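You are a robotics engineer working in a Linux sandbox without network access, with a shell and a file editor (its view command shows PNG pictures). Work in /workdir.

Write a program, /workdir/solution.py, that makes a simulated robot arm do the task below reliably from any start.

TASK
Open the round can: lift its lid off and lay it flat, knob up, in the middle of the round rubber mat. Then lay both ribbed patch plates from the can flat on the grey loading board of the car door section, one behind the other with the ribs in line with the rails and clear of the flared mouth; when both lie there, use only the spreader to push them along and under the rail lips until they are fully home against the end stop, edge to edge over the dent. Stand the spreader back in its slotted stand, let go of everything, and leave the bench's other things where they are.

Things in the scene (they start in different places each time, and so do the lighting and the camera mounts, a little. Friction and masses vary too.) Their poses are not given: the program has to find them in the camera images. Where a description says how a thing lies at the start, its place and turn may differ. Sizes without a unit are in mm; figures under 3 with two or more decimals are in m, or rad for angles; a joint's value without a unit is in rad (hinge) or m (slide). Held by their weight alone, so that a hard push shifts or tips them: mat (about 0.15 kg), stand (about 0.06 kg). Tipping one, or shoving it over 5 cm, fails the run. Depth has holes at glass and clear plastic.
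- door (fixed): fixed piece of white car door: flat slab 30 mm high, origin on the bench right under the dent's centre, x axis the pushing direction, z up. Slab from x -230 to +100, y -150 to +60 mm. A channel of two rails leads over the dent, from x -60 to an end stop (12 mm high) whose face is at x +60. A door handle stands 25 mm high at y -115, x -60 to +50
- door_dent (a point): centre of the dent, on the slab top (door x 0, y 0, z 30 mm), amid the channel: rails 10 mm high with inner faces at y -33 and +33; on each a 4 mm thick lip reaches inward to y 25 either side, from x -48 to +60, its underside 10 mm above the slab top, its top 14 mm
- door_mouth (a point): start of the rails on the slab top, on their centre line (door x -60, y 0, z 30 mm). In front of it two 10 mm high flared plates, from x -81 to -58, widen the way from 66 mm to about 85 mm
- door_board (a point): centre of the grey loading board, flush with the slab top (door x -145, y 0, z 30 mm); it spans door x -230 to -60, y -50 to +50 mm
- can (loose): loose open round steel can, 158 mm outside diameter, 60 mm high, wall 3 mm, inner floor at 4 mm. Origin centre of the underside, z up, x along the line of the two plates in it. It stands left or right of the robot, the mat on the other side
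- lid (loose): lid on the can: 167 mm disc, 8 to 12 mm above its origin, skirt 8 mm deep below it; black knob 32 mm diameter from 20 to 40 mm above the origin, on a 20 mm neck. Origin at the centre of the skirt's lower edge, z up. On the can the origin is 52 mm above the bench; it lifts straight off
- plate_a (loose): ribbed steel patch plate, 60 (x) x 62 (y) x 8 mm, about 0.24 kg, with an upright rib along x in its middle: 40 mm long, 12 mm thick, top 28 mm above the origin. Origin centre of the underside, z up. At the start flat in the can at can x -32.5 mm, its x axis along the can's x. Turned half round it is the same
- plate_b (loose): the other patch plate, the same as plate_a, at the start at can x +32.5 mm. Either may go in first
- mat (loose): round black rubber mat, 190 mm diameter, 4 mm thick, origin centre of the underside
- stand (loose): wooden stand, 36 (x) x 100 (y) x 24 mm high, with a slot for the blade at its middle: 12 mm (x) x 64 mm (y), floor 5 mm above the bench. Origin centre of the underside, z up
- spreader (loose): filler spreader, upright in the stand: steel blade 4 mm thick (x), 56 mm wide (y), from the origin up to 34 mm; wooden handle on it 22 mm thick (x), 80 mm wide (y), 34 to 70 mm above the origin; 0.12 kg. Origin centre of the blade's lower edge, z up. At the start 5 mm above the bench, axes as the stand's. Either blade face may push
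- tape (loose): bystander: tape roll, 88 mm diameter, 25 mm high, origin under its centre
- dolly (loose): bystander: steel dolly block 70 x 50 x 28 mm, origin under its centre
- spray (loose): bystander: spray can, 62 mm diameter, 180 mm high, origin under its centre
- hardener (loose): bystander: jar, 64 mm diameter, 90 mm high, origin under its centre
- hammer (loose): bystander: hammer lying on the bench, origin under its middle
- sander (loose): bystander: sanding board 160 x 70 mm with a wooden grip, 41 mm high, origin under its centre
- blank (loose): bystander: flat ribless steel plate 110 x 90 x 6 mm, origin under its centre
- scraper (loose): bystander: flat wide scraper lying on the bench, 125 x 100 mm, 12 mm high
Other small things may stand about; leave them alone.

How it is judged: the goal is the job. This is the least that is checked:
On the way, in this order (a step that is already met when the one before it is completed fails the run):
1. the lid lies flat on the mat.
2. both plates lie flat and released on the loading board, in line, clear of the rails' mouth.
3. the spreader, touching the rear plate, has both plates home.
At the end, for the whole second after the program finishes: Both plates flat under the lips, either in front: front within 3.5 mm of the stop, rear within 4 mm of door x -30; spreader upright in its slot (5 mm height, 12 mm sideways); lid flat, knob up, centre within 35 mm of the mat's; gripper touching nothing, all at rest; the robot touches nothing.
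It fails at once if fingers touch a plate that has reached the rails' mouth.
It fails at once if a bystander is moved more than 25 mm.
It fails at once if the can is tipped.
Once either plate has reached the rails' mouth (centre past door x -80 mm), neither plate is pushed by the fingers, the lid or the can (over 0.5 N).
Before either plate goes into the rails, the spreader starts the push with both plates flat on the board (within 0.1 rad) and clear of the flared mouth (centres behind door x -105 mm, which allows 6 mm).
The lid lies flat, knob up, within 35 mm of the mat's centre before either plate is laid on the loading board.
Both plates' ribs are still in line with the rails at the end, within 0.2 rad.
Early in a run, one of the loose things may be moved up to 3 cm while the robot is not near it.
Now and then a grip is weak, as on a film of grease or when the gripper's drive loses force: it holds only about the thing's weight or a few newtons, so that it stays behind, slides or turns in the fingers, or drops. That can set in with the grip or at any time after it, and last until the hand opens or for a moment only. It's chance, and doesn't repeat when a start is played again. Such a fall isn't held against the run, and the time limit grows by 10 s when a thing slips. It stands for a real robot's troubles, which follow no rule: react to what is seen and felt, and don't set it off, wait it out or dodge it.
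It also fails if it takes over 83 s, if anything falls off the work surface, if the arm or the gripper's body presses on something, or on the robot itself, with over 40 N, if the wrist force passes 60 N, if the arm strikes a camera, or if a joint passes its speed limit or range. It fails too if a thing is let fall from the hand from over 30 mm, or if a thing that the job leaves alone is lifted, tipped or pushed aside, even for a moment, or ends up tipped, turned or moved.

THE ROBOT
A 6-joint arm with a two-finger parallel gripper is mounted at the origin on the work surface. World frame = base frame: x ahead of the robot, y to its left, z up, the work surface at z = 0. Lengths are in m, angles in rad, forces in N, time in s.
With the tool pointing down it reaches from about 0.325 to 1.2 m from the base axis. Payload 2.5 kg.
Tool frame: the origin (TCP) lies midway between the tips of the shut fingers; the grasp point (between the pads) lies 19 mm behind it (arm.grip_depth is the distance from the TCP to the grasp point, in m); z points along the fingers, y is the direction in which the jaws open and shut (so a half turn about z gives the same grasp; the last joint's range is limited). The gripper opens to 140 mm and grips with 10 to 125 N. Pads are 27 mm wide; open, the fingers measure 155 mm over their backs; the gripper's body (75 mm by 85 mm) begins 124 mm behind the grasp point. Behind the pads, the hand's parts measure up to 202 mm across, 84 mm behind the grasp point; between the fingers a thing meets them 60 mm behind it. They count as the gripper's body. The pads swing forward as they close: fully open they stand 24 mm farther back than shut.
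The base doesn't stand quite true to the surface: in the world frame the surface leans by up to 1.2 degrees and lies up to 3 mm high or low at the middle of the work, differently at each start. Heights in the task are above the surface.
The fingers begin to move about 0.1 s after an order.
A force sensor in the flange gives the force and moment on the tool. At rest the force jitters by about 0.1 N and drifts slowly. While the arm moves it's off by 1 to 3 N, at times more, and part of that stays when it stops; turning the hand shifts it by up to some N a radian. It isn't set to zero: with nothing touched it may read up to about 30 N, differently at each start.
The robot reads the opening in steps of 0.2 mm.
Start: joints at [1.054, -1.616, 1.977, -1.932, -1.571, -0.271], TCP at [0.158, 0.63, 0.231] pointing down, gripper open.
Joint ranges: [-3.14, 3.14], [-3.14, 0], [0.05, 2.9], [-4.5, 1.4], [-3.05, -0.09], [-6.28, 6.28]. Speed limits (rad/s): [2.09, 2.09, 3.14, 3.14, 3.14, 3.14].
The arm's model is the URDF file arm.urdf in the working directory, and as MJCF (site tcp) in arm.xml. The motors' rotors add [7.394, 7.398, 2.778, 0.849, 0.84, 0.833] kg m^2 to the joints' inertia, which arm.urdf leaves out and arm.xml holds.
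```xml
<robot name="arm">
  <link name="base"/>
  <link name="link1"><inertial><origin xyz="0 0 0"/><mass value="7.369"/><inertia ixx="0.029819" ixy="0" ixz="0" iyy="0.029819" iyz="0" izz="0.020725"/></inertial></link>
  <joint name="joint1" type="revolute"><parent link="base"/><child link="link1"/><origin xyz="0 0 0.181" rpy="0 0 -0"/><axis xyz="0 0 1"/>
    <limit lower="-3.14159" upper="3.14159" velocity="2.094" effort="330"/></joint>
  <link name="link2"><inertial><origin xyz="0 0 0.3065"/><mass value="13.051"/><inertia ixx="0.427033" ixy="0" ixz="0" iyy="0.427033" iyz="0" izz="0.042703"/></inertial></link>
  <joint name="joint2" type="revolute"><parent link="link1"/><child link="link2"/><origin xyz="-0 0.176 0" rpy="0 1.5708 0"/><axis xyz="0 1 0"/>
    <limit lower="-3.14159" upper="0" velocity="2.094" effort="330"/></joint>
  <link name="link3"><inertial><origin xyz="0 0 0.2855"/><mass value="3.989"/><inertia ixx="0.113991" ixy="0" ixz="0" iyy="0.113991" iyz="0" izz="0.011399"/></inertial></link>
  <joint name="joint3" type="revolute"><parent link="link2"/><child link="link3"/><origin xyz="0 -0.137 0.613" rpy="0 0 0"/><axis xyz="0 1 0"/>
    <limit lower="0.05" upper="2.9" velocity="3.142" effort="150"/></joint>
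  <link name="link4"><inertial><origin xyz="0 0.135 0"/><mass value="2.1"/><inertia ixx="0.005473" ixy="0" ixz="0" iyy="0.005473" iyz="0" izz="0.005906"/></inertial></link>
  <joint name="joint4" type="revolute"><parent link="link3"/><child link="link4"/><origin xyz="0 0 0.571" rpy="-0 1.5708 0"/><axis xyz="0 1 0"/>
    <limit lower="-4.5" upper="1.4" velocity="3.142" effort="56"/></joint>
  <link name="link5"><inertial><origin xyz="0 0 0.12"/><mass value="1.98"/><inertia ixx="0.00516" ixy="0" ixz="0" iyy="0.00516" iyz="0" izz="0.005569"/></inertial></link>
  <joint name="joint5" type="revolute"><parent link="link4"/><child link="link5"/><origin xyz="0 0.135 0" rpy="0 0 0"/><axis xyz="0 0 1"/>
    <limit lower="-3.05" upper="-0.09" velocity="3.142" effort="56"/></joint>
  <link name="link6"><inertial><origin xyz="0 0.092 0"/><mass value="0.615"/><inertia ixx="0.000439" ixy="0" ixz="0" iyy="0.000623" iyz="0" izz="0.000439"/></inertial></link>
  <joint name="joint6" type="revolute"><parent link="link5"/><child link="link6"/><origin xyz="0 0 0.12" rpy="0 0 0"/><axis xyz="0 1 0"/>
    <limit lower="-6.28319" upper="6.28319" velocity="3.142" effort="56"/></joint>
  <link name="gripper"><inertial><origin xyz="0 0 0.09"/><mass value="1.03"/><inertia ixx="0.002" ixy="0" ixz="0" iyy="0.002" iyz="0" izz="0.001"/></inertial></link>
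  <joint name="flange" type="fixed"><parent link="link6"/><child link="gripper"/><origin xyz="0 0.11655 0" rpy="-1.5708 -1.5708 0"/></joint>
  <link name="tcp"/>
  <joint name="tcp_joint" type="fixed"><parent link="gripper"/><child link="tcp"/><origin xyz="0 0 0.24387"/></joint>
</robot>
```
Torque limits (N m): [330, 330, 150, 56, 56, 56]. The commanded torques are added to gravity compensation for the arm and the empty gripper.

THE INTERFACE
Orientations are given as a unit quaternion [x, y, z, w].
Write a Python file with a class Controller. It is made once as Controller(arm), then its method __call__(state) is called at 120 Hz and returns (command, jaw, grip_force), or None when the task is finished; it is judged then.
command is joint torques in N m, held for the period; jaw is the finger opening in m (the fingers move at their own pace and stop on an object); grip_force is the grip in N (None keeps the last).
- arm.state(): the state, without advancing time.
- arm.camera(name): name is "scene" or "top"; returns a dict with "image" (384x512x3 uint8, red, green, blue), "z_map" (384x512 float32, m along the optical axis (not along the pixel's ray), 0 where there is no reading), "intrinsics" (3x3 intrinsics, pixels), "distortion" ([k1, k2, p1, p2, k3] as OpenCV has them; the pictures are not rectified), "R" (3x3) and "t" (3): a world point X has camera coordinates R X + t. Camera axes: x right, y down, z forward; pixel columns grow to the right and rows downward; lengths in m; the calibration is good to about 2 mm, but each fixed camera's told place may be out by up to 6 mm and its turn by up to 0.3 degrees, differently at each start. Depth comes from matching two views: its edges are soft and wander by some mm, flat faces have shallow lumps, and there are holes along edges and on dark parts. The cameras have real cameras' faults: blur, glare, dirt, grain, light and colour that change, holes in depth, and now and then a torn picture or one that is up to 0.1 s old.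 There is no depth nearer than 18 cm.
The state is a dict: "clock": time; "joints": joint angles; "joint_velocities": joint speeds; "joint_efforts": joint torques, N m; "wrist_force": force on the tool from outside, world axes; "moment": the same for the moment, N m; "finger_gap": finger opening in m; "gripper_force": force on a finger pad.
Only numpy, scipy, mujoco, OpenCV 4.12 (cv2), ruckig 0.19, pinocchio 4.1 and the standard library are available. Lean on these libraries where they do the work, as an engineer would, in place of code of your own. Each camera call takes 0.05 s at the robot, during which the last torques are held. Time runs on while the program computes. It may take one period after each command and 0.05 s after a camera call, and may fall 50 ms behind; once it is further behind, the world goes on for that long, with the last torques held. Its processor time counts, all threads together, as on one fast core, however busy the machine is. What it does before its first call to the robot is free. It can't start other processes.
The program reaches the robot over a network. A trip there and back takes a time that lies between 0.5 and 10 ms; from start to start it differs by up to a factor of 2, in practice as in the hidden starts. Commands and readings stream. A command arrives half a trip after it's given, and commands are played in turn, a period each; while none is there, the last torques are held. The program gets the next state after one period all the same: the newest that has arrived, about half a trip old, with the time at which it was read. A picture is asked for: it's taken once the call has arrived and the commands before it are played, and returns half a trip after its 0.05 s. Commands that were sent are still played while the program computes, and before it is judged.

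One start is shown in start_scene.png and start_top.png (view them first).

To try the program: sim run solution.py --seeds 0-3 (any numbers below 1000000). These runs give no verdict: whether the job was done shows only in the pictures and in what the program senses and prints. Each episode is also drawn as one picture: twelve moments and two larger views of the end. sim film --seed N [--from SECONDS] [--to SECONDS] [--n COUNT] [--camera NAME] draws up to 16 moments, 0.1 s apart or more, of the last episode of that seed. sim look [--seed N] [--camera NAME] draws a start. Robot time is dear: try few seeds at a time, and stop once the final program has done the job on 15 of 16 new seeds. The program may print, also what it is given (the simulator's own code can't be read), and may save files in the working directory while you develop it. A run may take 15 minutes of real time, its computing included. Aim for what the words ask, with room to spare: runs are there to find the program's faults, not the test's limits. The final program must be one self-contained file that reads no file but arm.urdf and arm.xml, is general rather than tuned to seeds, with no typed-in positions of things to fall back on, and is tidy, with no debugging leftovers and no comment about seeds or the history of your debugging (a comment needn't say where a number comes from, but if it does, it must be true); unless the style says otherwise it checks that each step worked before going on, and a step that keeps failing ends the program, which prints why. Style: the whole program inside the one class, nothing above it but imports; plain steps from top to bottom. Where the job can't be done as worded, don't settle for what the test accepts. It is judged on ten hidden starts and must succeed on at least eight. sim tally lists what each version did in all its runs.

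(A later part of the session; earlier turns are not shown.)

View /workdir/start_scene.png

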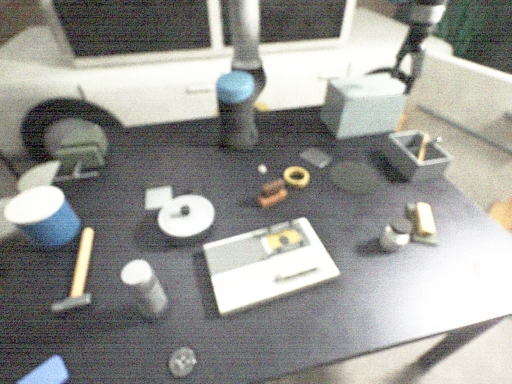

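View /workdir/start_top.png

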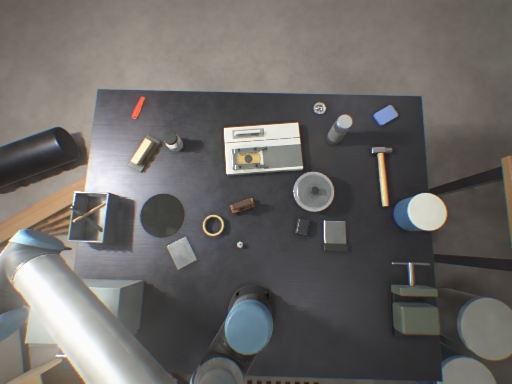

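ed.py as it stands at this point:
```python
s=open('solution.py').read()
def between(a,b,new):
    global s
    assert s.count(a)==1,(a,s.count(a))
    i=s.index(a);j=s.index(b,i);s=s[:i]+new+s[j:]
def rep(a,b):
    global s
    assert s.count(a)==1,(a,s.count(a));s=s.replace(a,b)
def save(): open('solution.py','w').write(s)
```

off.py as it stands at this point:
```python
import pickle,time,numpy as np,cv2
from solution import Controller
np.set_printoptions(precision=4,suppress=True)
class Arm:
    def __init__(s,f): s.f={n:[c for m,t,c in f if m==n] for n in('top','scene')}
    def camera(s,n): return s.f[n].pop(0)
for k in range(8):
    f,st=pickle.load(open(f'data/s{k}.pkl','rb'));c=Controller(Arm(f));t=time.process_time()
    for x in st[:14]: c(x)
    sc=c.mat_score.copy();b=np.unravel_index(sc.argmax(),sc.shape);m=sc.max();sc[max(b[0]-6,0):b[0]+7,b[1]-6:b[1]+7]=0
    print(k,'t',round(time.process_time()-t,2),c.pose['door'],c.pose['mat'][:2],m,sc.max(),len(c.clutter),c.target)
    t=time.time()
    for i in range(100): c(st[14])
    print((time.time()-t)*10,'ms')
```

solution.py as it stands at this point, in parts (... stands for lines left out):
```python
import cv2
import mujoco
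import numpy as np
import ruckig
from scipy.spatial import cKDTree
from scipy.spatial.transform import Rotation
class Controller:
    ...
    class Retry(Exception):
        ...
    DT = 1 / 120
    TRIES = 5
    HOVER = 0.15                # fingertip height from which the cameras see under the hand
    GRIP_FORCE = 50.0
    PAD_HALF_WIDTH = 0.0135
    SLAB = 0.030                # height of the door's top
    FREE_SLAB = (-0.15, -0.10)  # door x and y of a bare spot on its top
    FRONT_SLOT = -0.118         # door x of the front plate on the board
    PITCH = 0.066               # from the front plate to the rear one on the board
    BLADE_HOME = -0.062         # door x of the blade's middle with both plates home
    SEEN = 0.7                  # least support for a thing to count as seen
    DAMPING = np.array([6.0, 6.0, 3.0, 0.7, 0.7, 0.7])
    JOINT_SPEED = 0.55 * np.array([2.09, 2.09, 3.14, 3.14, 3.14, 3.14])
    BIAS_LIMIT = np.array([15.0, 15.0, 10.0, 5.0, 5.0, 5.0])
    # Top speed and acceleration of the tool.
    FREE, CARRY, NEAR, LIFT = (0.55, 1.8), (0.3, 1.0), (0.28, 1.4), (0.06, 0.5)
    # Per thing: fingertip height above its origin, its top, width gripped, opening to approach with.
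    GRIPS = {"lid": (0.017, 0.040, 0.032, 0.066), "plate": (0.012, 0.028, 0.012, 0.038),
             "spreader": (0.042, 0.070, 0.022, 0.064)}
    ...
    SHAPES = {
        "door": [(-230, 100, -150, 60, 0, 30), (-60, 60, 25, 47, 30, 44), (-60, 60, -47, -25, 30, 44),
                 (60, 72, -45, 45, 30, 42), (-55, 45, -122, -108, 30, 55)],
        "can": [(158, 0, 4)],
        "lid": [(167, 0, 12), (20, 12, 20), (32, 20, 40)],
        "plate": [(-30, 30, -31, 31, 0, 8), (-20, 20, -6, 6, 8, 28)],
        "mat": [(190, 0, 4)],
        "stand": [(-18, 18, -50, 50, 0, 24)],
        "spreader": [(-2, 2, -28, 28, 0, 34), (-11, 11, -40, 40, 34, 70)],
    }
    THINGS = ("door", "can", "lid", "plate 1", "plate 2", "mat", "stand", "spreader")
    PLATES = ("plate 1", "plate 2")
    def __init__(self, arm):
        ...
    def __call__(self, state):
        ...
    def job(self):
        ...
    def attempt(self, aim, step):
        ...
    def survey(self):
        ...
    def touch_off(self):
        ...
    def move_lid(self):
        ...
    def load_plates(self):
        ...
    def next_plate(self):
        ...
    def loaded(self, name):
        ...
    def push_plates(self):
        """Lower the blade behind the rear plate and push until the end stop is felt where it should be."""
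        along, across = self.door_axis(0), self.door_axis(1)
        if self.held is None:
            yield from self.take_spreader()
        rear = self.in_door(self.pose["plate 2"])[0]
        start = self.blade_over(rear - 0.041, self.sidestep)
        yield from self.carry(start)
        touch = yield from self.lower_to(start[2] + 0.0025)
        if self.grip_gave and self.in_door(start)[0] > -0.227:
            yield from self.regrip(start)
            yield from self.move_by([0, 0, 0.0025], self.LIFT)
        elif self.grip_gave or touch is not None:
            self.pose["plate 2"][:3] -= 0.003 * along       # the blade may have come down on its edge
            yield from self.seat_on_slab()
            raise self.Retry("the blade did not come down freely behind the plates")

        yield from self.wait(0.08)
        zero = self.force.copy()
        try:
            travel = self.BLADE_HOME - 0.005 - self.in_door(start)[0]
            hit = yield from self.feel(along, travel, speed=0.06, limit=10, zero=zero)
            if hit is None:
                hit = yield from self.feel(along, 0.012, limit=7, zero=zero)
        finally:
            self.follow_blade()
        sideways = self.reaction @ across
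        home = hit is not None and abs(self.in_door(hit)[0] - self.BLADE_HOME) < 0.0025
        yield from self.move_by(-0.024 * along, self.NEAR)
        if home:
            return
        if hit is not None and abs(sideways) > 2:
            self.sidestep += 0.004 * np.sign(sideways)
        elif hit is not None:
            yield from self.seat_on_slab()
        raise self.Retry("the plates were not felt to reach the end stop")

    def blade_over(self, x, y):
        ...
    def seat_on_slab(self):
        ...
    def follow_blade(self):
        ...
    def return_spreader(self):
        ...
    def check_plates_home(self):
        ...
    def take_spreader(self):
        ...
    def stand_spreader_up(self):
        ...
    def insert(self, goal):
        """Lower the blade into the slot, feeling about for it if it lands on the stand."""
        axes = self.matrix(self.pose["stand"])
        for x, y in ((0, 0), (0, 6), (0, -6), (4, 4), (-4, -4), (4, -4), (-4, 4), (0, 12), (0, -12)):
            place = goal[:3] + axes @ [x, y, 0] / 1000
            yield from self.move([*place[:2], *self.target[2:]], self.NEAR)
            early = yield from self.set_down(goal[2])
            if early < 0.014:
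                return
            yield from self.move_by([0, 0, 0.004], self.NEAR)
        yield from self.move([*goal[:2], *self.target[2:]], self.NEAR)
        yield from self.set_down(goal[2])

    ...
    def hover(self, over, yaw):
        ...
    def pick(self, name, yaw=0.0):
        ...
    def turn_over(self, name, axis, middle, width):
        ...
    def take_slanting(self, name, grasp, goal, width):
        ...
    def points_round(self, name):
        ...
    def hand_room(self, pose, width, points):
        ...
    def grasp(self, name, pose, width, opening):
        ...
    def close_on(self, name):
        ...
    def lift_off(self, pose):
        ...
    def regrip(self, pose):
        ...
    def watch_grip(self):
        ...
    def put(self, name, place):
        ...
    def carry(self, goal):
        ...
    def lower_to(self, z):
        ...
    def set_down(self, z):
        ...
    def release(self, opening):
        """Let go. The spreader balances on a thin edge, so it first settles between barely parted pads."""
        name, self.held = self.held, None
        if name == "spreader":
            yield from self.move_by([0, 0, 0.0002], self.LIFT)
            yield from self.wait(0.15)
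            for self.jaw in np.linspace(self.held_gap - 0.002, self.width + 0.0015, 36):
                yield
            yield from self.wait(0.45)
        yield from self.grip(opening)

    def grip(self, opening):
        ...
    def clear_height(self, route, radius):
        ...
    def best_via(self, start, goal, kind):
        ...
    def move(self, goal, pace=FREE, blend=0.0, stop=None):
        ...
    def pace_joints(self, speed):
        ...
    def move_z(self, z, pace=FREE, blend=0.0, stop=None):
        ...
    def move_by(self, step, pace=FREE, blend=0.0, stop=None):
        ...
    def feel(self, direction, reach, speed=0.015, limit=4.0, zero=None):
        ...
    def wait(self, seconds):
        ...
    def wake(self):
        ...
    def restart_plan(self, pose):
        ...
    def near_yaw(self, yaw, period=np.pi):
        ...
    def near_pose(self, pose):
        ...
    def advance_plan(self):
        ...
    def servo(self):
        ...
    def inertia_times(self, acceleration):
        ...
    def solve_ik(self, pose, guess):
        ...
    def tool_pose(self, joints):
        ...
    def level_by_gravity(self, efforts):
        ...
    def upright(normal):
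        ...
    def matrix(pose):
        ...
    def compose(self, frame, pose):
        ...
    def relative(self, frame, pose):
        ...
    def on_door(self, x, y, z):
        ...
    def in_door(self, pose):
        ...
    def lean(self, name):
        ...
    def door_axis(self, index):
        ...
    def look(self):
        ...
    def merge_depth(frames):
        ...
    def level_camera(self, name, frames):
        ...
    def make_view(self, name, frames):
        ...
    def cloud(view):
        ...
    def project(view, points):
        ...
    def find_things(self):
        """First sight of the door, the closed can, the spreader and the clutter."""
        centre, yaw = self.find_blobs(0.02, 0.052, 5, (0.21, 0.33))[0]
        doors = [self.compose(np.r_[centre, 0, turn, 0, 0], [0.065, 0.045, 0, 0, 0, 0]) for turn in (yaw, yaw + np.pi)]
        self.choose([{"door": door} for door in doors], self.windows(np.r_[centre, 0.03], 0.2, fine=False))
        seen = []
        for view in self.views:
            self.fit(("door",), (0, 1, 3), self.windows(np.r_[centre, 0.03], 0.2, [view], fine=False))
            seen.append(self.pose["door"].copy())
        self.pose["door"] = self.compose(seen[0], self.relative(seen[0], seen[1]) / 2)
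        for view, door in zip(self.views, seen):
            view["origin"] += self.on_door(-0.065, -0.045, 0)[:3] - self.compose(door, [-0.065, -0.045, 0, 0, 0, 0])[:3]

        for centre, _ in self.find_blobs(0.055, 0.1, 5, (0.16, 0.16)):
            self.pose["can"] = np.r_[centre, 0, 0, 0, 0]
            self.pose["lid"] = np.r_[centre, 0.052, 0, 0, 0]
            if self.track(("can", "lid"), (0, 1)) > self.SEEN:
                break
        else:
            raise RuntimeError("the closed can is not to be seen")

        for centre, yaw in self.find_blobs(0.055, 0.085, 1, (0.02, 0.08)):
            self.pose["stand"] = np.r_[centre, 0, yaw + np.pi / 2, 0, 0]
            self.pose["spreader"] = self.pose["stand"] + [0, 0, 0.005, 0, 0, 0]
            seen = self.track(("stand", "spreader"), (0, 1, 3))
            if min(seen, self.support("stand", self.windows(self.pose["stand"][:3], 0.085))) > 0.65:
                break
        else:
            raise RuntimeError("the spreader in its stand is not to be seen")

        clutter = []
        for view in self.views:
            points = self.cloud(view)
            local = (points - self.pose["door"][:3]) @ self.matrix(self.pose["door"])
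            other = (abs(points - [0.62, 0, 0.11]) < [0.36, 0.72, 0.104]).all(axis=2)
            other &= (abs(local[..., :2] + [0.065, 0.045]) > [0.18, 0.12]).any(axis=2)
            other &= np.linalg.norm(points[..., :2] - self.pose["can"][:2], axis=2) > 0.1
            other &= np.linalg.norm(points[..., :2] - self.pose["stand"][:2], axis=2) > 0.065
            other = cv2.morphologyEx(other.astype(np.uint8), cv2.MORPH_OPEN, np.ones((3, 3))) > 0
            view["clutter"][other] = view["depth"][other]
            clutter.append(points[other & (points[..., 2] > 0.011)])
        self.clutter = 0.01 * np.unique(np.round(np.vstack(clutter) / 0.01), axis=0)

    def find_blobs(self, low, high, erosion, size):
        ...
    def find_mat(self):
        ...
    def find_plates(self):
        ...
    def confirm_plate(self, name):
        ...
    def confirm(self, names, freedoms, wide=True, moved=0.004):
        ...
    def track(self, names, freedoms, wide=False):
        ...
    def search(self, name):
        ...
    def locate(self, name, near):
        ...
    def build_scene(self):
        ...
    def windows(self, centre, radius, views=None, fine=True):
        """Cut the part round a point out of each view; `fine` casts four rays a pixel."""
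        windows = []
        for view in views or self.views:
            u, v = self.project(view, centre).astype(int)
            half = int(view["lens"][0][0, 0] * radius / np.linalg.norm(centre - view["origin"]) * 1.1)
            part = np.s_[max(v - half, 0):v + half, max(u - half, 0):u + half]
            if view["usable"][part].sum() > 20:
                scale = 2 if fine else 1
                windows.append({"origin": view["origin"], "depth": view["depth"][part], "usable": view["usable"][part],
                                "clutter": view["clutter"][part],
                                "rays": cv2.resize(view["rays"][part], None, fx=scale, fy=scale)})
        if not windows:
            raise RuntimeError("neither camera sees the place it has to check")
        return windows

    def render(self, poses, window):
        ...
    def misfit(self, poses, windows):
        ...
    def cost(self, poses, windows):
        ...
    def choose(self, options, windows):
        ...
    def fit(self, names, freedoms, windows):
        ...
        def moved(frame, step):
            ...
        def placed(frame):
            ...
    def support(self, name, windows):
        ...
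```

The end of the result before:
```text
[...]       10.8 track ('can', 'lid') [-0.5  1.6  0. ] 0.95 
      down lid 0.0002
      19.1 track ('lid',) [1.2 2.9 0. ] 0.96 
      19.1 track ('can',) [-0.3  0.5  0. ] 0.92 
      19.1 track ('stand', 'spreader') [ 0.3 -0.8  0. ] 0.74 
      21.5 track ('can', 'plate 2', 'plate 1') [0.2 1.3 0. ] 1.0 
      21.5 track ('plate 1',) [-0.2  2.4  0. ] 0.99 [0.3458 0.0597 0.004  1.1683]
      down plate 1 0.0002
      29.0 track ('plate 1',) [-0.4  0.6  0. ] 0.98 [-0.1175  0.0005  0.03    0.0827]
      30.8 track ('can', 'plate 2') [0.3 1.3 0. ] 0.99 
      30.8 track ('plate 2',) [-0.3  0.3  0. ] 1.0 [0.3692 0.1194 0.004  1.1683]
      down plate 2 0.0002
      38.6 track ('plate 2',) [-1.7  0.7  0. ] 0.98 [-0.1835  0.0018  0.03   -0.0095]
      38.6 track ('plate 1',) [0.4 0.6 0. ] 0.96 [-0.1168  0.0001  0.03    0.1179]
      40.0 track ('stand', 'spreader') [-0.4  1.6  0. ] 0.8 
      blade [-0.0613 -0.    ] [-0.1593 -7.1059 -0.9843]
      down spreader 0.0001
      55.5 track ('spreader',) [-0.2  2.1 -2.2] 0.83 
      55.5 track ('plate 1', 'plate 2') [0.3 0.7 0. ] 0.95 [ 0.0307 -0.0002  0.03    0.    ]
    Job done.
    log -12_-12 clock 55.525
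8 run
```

```bash
cd /workdir; cat > ends.py <<'E'
import cv2,numpy as np,sys,re
T=[]
for s,f in re.findall(r'seed (\d+) drawn, picture: (\S+)',open(sys.argv[1]).read()):
    a=cv2.resize(cv2.imread(f)[675+130:675+380,600+130:600+560],None,fx=1.6,fy=1.6,interpolation=cv2.INTER_CUBIC)
    a=(255*(a/255)**.75).astype(np.uint8);cv2.putText(a,s,(5,25),0,.9,(0,255,255),2);T.append(a)
while len(T)%2:T.append(T[0]*0)
cv2.imwrite('m.png',np.vstack([np.hstack(T[i:i+2]) for i in range(0,len(T),2)]))
E
python ends.py r.txt; cat > off.py <<'E'
import pickle,numpy as np
from solution import Controller
class Arm:
    def __init__(s,f): s.f={n:[c for m,t,c in f if m==n] for n in('top','scene')}
    def camera(s,n): return s.f[n].pop(0)
for k in range(8):
    f,st=pickle.load(open(f'data/s{k}.pkl','rb'));c=Controller(Arm(f))
    for x in st[:13]: c(x)
    out=[];P=dict(c.pose)
    for centre,yaw in c.find_blobs(0.055,0.085,1,(0.02,0.08)):
        c.pose["stand"]=np.r_[centre,0,yaw+np.pi/2,0,0];c.pose["spreader"]=c.pose["stand"]+[0,0,0.005,0,0,0]
        out.append((round(float(c.track(("stand","spreader"),(0,1,3))),2),round(float(c.support("stand",c.windows(c.pose["stand"][:3],0.085))),2)))
    print(k,out)
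E
python off.py
```

View /workdir/m.png

```text
0 [(0.86, 0.84), (0.0, 0.02), (0.0, 0.0), (0.35, 0.04)]
1 [(0.82, 0.87), (0.0, 0.0), (0.0, 0.02), (0.24, 0.1)]
2 [(0.83, 0.84), (0.02, 0.05), (0.04, 0.03), (0.0, 0.0)]
3 [(0.87, 0.84), (0.01, 0.0), (0.0, 0.0), (0.15, 0.08)]
4 [(0.86, 0.83), (0.05, 0.09), (0.06, 0.05), (0.0, 0.0)]
5 [(0.86, 0.85), (0.02, 0.09), (0.03, 0.01), (0.0, 0.0)]
6 [(0.85, 0.86), (0.0, 0.05), (0.0, 0.0), (0.07, 0.03)]
7 [(0.85, 0.86), (0.0, 0.06), (0.0, 0.0), (0.3, 0.08)]
```

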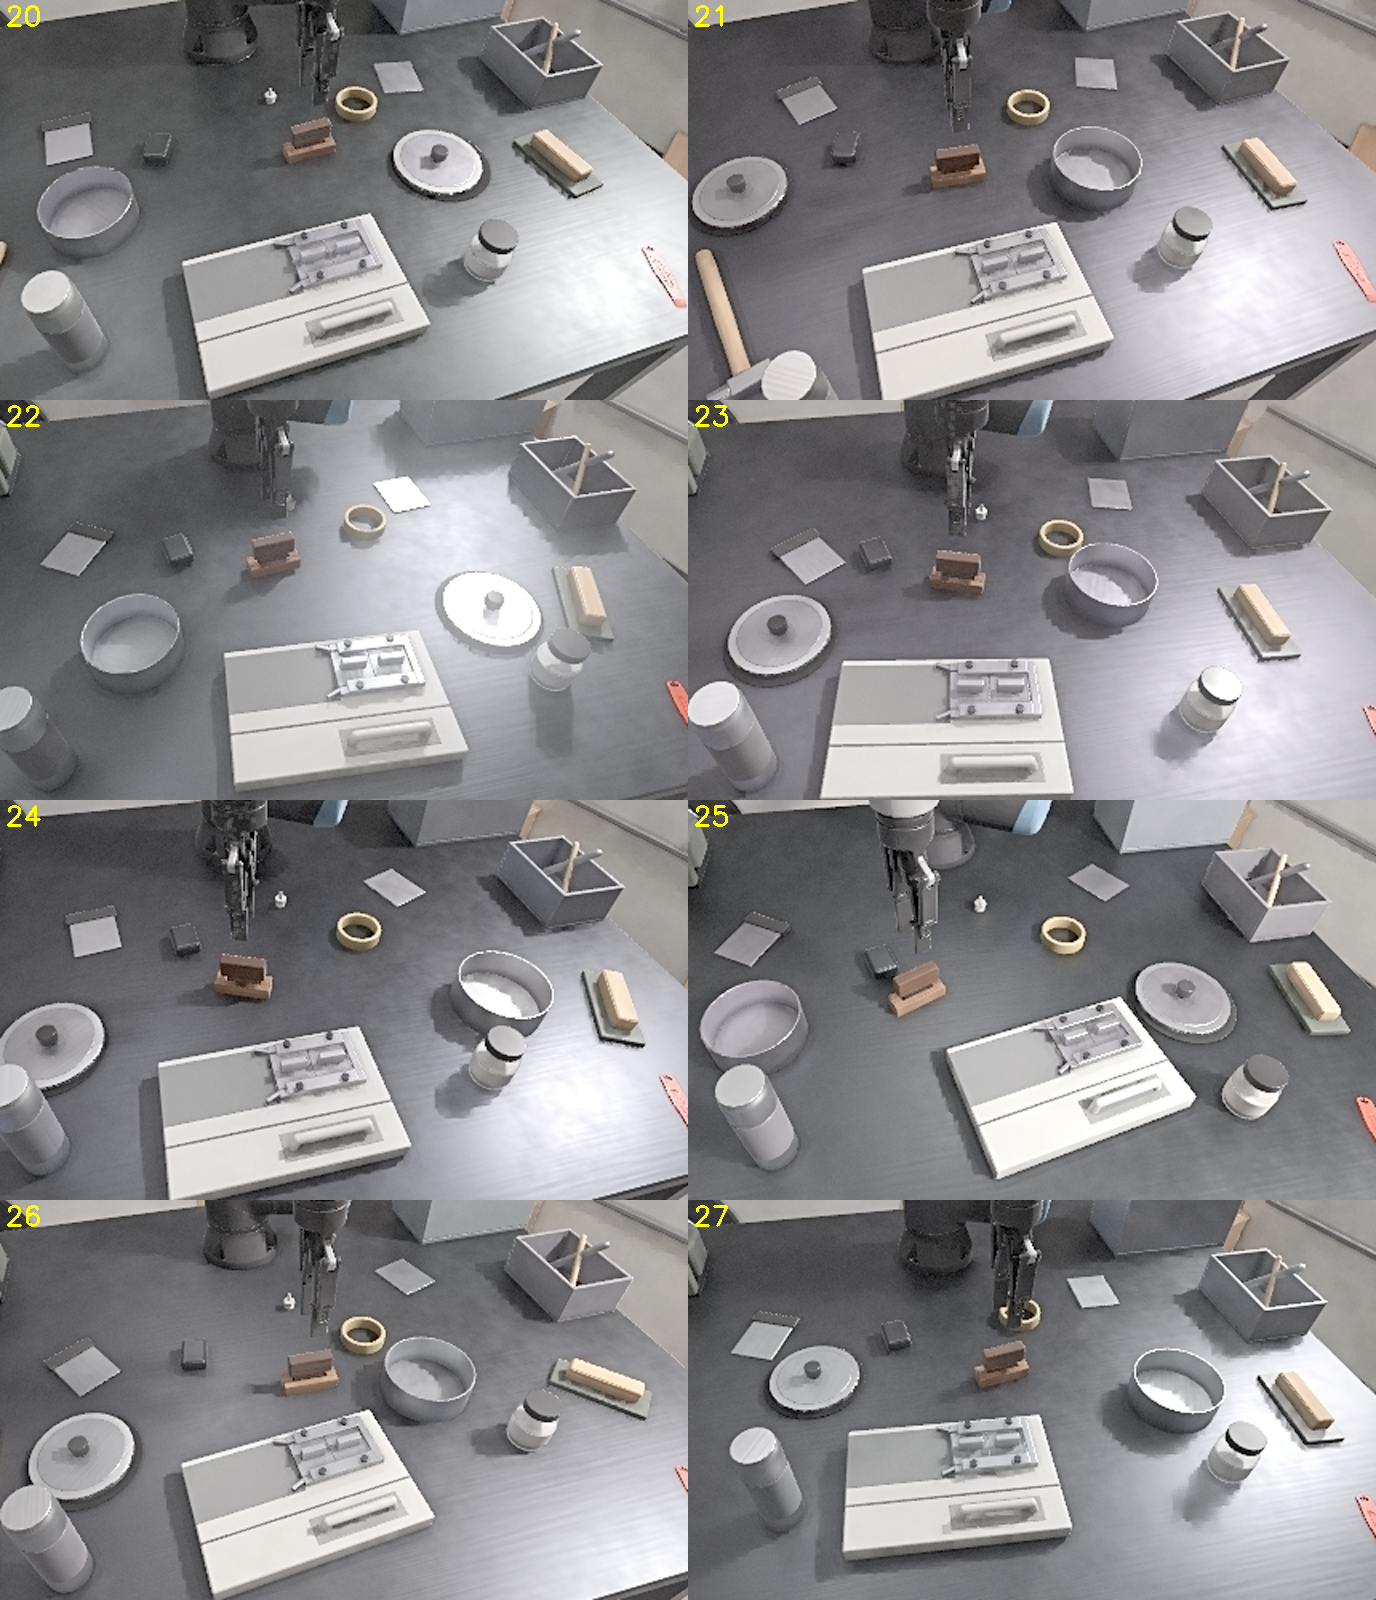

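```bash
cd /workdir; cat > edit8.py <<'E'
from ed import *
rep("SEEN = 0.7                  #","SEEN = 0.62                 #")
rep("0.085))) > 0.65:","0.085))) > self.SEEN:")
rep('''        yield from self.move_by(-0.024 * along, self.NEAR)
        if home:
            return
''','''        yield from self.move_by(-(0.08 if home else 0.024) * along, self.NEAR)
        if home:
            return
''')
rep('''            for self.jaw in np.linspace(self.held_gap - 0.002, self.width + 0.0015, 36):
''','''            for gap in np.linspace(self.held_gap - 0.002, self.width + 0.0015, 36):
                self.jaw = gap
''')
rep('''        yield from self.move([*goal[:2], *self.target[2:]], self.NEAR)
        yield from self.set_down(goal[2])
''','''        # An early touch everywhere fits a handle that has slid in the fingers; the look after letting go decides.
        yield from self.move([*goal[:2], *self.target[2:]], self.NEAR)
        yield from self.set_down(goal[2])
''')
rep('''            if view["usable"][part].sum() > 20:''','''            if view["depth"][part].size:''')
save()
E
python edit8.py; awk 'length>120' solution.py; python -m pyflakes solution.py 2>&1 | head -3; grep -n "seed\|note\|debug" solution.py; sim run solution.py --seeds 100-107 > r1.txt; grep -v drawn r1.txt; python ends.py r1.txt
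```

View /workdir/m.png

```text
1032:        seeds = points[::len(points) // 200 + 1, :2]
1033:        size = tree.query_ball_point(seeds, radius, return_length=True)
1034:        centre = seeds[np.argmax(size / (1 + (np.linalg.norm(seeds - near[:2], axis=1) / 0.2) ** 2))]
seed 100: ran (57.6 s, 1.12 s of it while the program computed)
  peaks (forces smoothed over 0.04 s; joint_speed as a share of its limit): {'wrist_N': 18.16, 'joint_speed': 0.54}
  printed:
    Job done.
seed 101: ran (58.31 s, 1.19 s of it while the program computed)
  peaks (forces smoothed over 0.04 s; joint_speed as a share of its limit): {'wrist_N': 25.17, 'joint_speed': 0.55}
  printed:
    24.1 s: the grip on the plate 1 has given; gripping anew
    Job done.
seed 102: ran (58.88 s, 0.92 s of it while the program computed)
  peaks (forces smoothed over 0.04 s; joint_speed as a share of its limit): {'wrist_N': 22.03, 'joint_speed': 0.55}
  printed:
    24.9 s: the grip on the plate 1 has given; gripping anew
    Job done.
seed 103: ran (61.58 s, 1.48 s of it while the program computed)
  peaks (forces smoothed over 0.04 s; joint_speed as a share of its limit): {'wrist_N': 21.18, 'joint_speed': 0.55}
  printed:
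    48.5 s: the plates were not felt to reach the end stop
    50.3 s: the grip on the spreader has given; gripping anew
    Job done.
seed 104: ran (54.52 s, 0.98 s of it while the program computed)
  peaks (forces smoothed over 0.04 s; joint_speed as a share of its limit): {'wrist_N': 16.01, 'joint_speed': 0.56}
  printed:
    Job done.
seed 105: ran (59.78 s, 1.69 s of it while the program computed)
  peaks (forces smoothed over 0.04 s; joint_speed as a share of its limit): {'wrist_N': 20.7, 'joint_speed': 0.55}
  printed:
    Job done.
seed 106: ran (57.63 s, 0.76 s of it while the program computed)
  peaks (forces smoothed over 0.04 s; joint_speed as a share of its limit): {'wrist_N': 21.9, 'joint_speed': 0.55}
  printed:
    25.0 s: the grip on the plate 1 has given; gripping anew
    Job done.
seed 107: ran (53.73 s, 1.11 s of it while the program computed)
  peaks (forces smoothed over 0.04 s; joint_speed as a share of its limit): {'wrist_N': 15.94, 'joint_speed': 0.55}
  printed:
    Job done.
8 run
```

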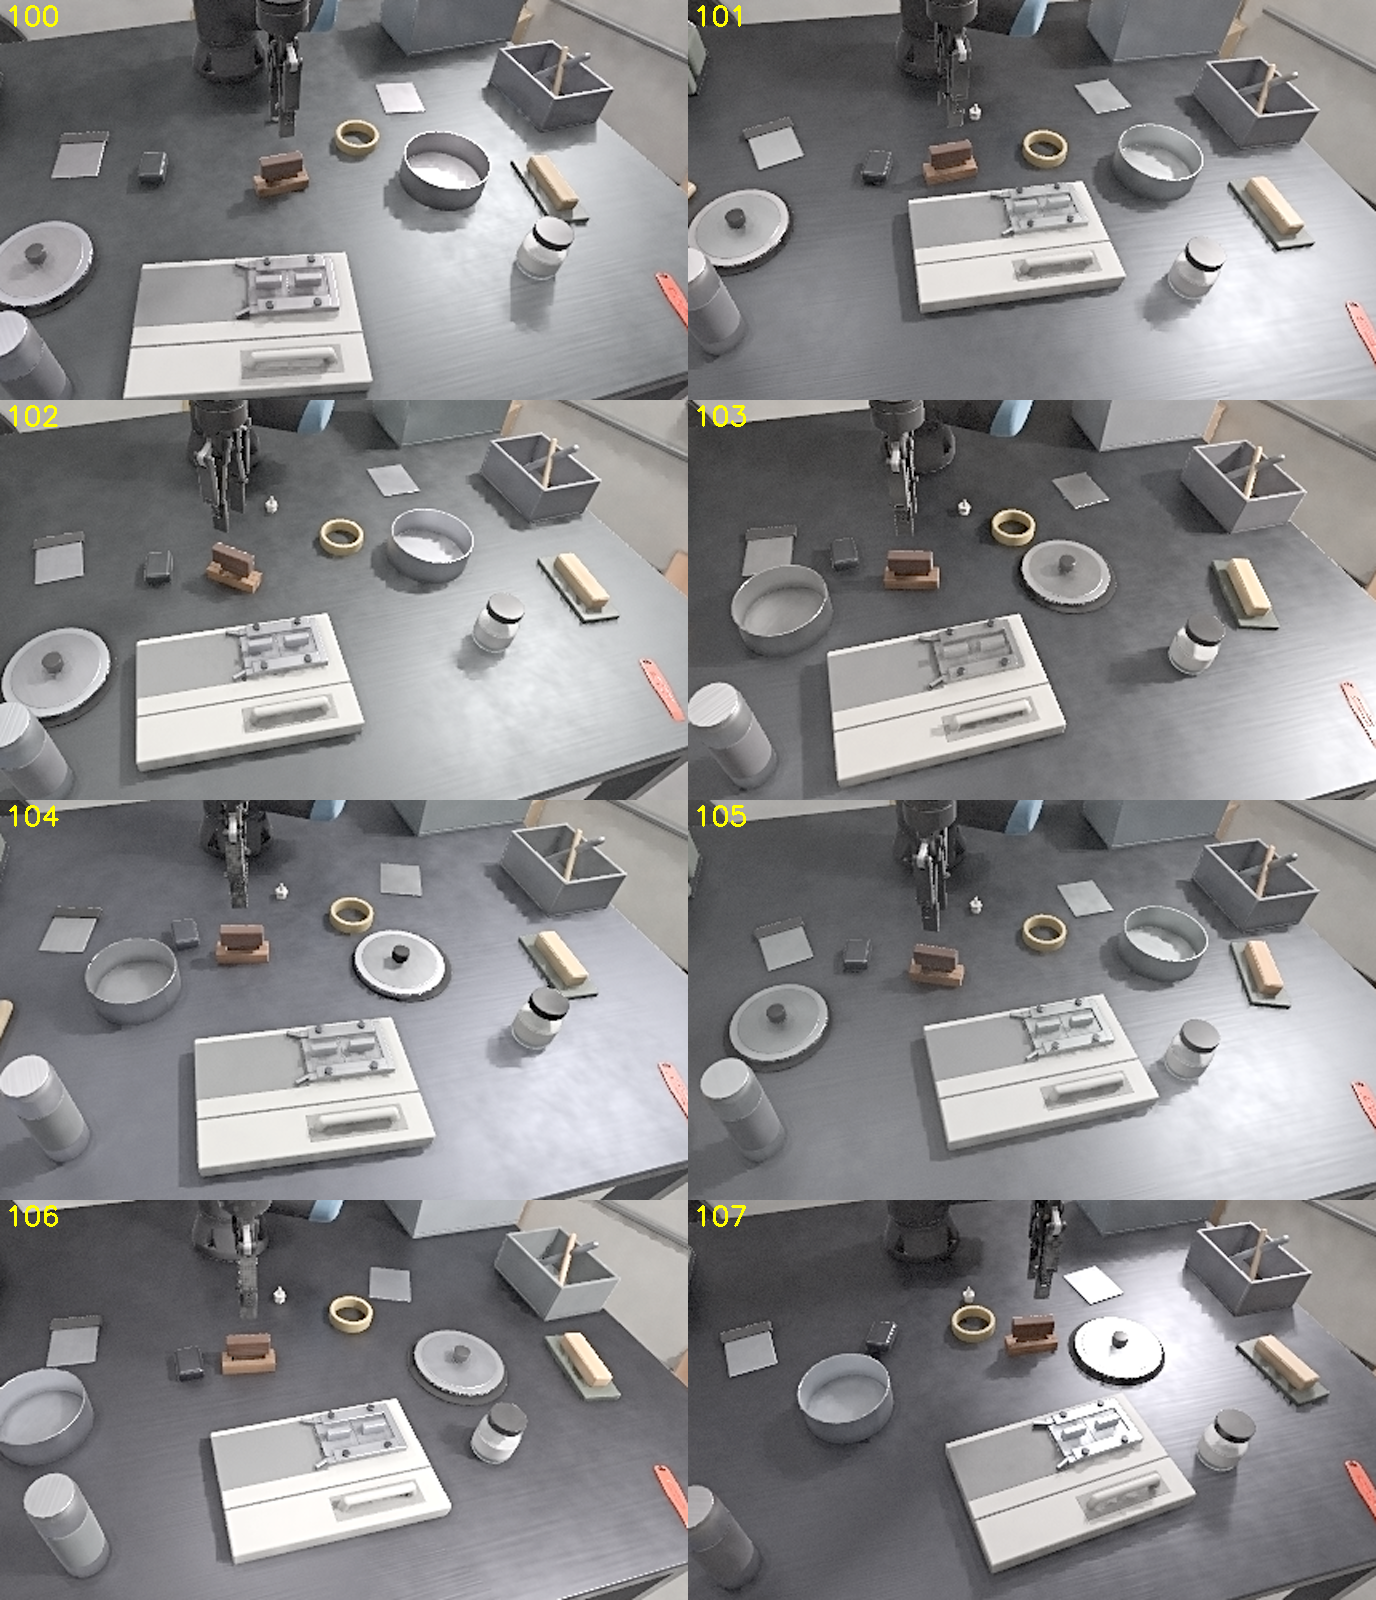

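```bash
cd /workdir; sim run solution.py --seeds 108-115 > r2.txt; grep -v drawn r2.txt; python ends.py r2.txt; sim tally solution.py
```

View /workdir/m.png

```text
seed 108: ran (56.61 s, 0.96 s of it while the program computed)
  peaks (forces smoothed over 0.04 s; joint_speed as a share of its limit): {'wrist_N': 18.31, 'joint_speed': 0.55}
  printed:
    Job done.
seed 109: ran (56.83 s, 1.03 s of it while the program computed)
  peaks (forces smoothed over 0.04 s; joint_speed as a share of its limit): {'wrist_N': 19.66, 'joint_speed': 0.55}
  printed:
    Job done.
seed 110: ran (54.67 s, 0.96 s of it while the program computed)
  peaks (forces smoothed over 0.04 s; joint_speed as a share of its limit): {'wrist_N': 21.46, 'joint_speed': 0.55}
  printed:
    Job done.
seed 111: ran (61.12 s, 1.05 s of it while the program computed)
  peaks (forces smoothed over 0.04 s; joint_speed as a share of its limit): {'wrist_N': 19.73, 'joint_speed': 0.55}
  printed:
    44.2 s: the grip on the spreader has given; gripping anew
    Job done.
seed 112: ran (55.98 s, 1.21 s of it while the program computed)
  peaks (forces smoothed over 0.04 s; joint_speed as a share of its limit): {'wrist_N': 19.81, 'joint_speed': 0.55}
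  printed:
    Job done.
seed 113: ran (57.48 s, 1.02 s of it while the program computed)
  peaks (forces smoothed over 0.04 s; joint_speed as a share of its limit): {'wrist_N': 20.62, 'joint_speed': 0.55}
  printed:
    Job done.
seed 114: ran (57.5 s, 1.36 s of it while the program computed)
  peaks (forces smoothed over 0.04 s; joint_speed as a share of its limit): {'wrist_N': 21.37, 'joint_speed': 0.55}
  printed:
    Job done.
seed 115: ran (57.33 s, 1.1 s of it while the program computed)
  peaks (forces smoothed over 0.04 s; joint_speed as a share of its limit): {'wrist_N': 21.6, 'joint_speed': 0.55}
  printed:
    43.7 s: the grip on the spreader has given; gripping anew
    Job done.
8 run
versions 1-1: 8 runs
version 2, dev.py: 1 runs, on seeds 0; peak wrist force 31 N, highest fall 0 mm, largest shift of a thing to be left alone 0 mm
version 3, dev.py: 4 runs, on seeds 1-4; peak wrist force 0 N, highest fall 0 mm, largest shift of a thing to be left alone 0 mm
version 4, dev.py: 4 runs, on seeds 1-4; peak wrist force 61 N, highest fall 10 mm, largest shift of a thing to be left alone 0 mm
version 5, dev.py: 4 runs, on seeds 2-5; peak wrist force 24 N, highest fall 0 mm, largest shift of a thing to be left alone 0 mm
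version 6, injA.py: 4 runs, on seeds 6-9; peak wrist force 21 N, highest fall 76 mm, largest shift of a thing to be left alone 0 mm
version 7, injB.py: 4 runs, on seeds 6-9; peak wrist force 22 N, highest fall 142 mm, largest shift of a thing to be left alone 0 mm
version 8, injB.py: 2 runs, on seeds 8-9; peak wrist force 21 N, highest fall 49 mm, largest shift of a thing to be left alone 0 mm
version 9, injA.py: 2 runs, on seeds 6-7; peak wrist force 22 N, highest fall 76 mm, largest shift of a thing to be left alone 0 mm
version 10, injB.py: 2 runs, on seeds 10-11; peak wrist force 22 N, highest fall 31 mm, largest shift of a thing to be left alone 0 mm
version 11, injA.py: 2 runs, on seeds 6-7; peak wrist force 21 N, highest fall 87 mm, largest shift of a thing to be left alone 0 mm
version 12, dev.py: 8 runs, on seeds 20-27; peak wrist force 24 N, highest fall 0 mm, largest shift of a thing to be left alone 0 mm
version 13, solution.py as it stands: 16 runs, on seeds 100-115; peak wrist force 25 N, highest fall 0 mm, largest shift of a thing to be left alone 0 mm
```

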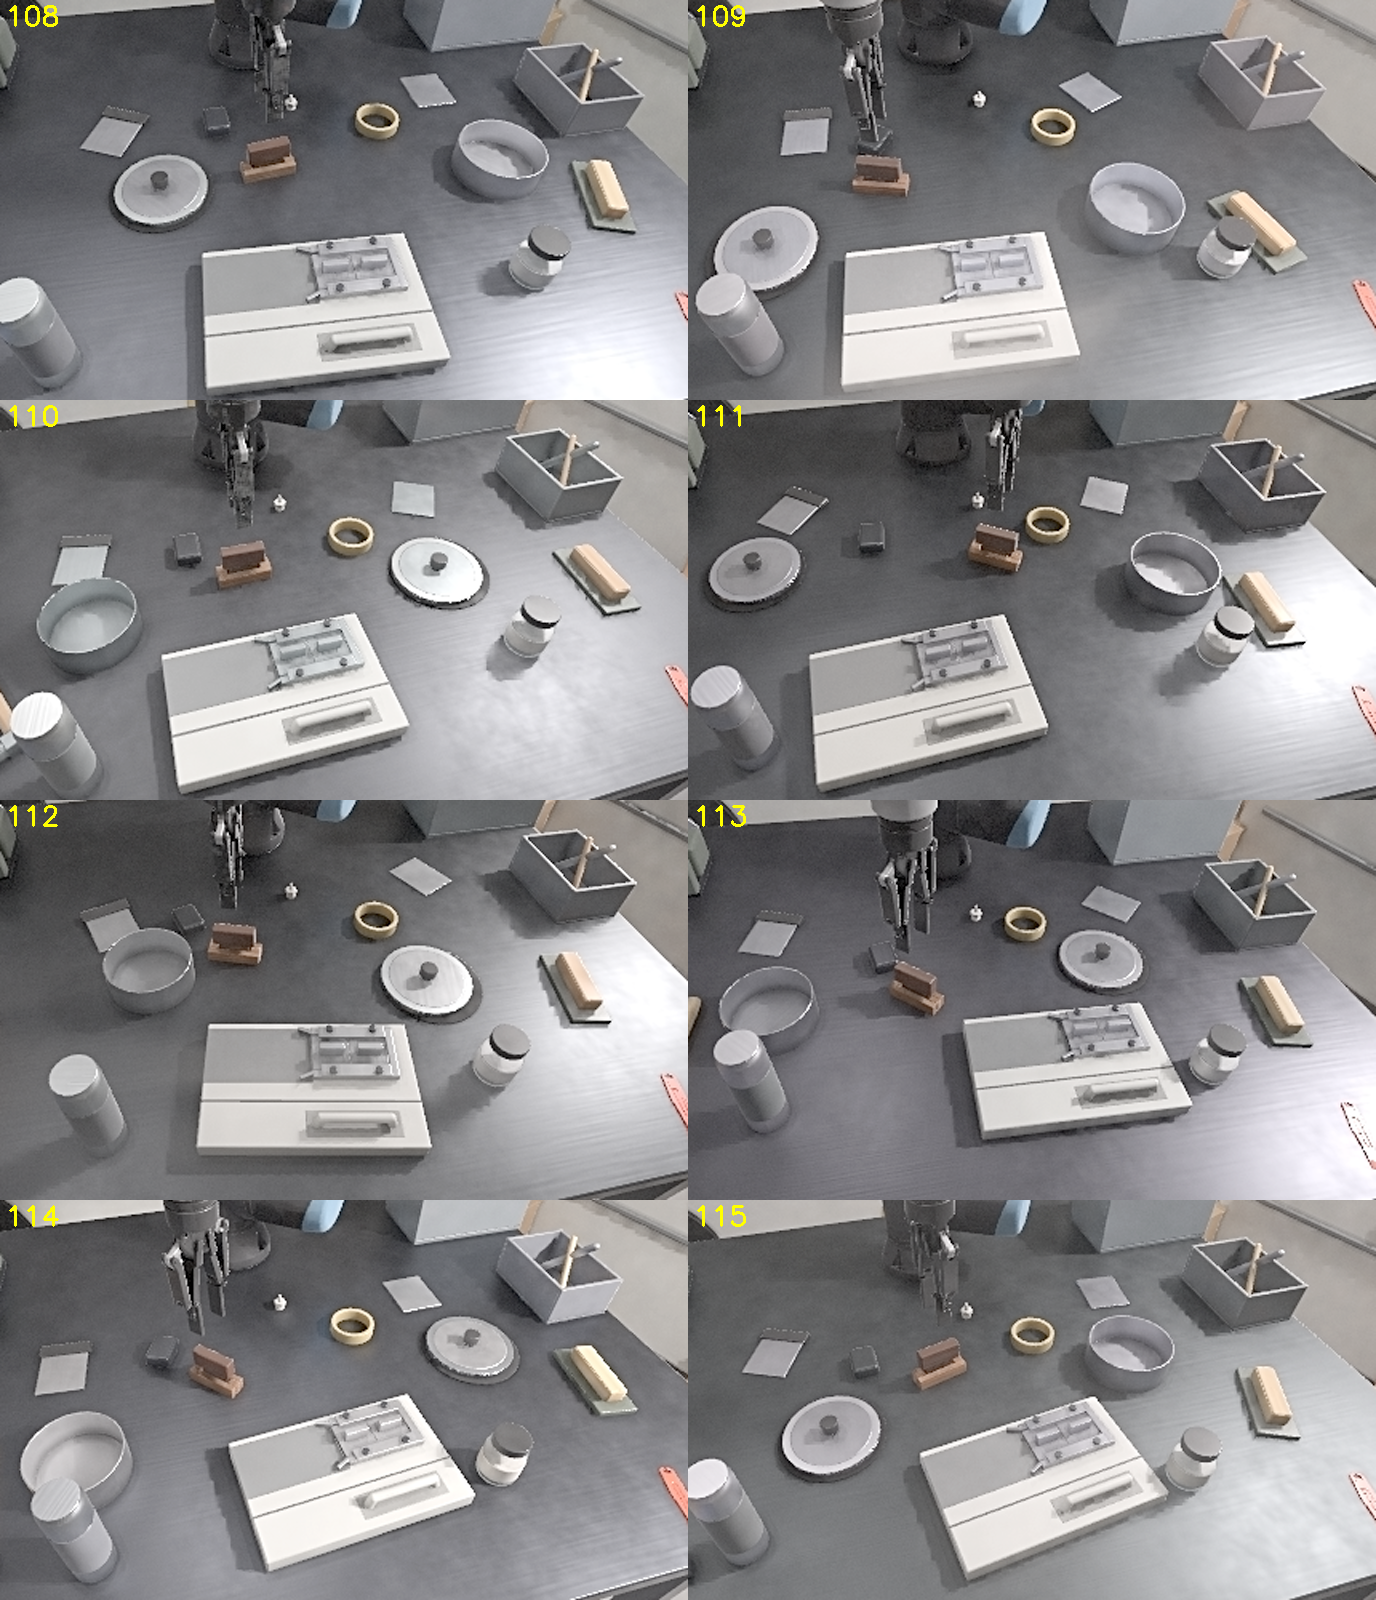

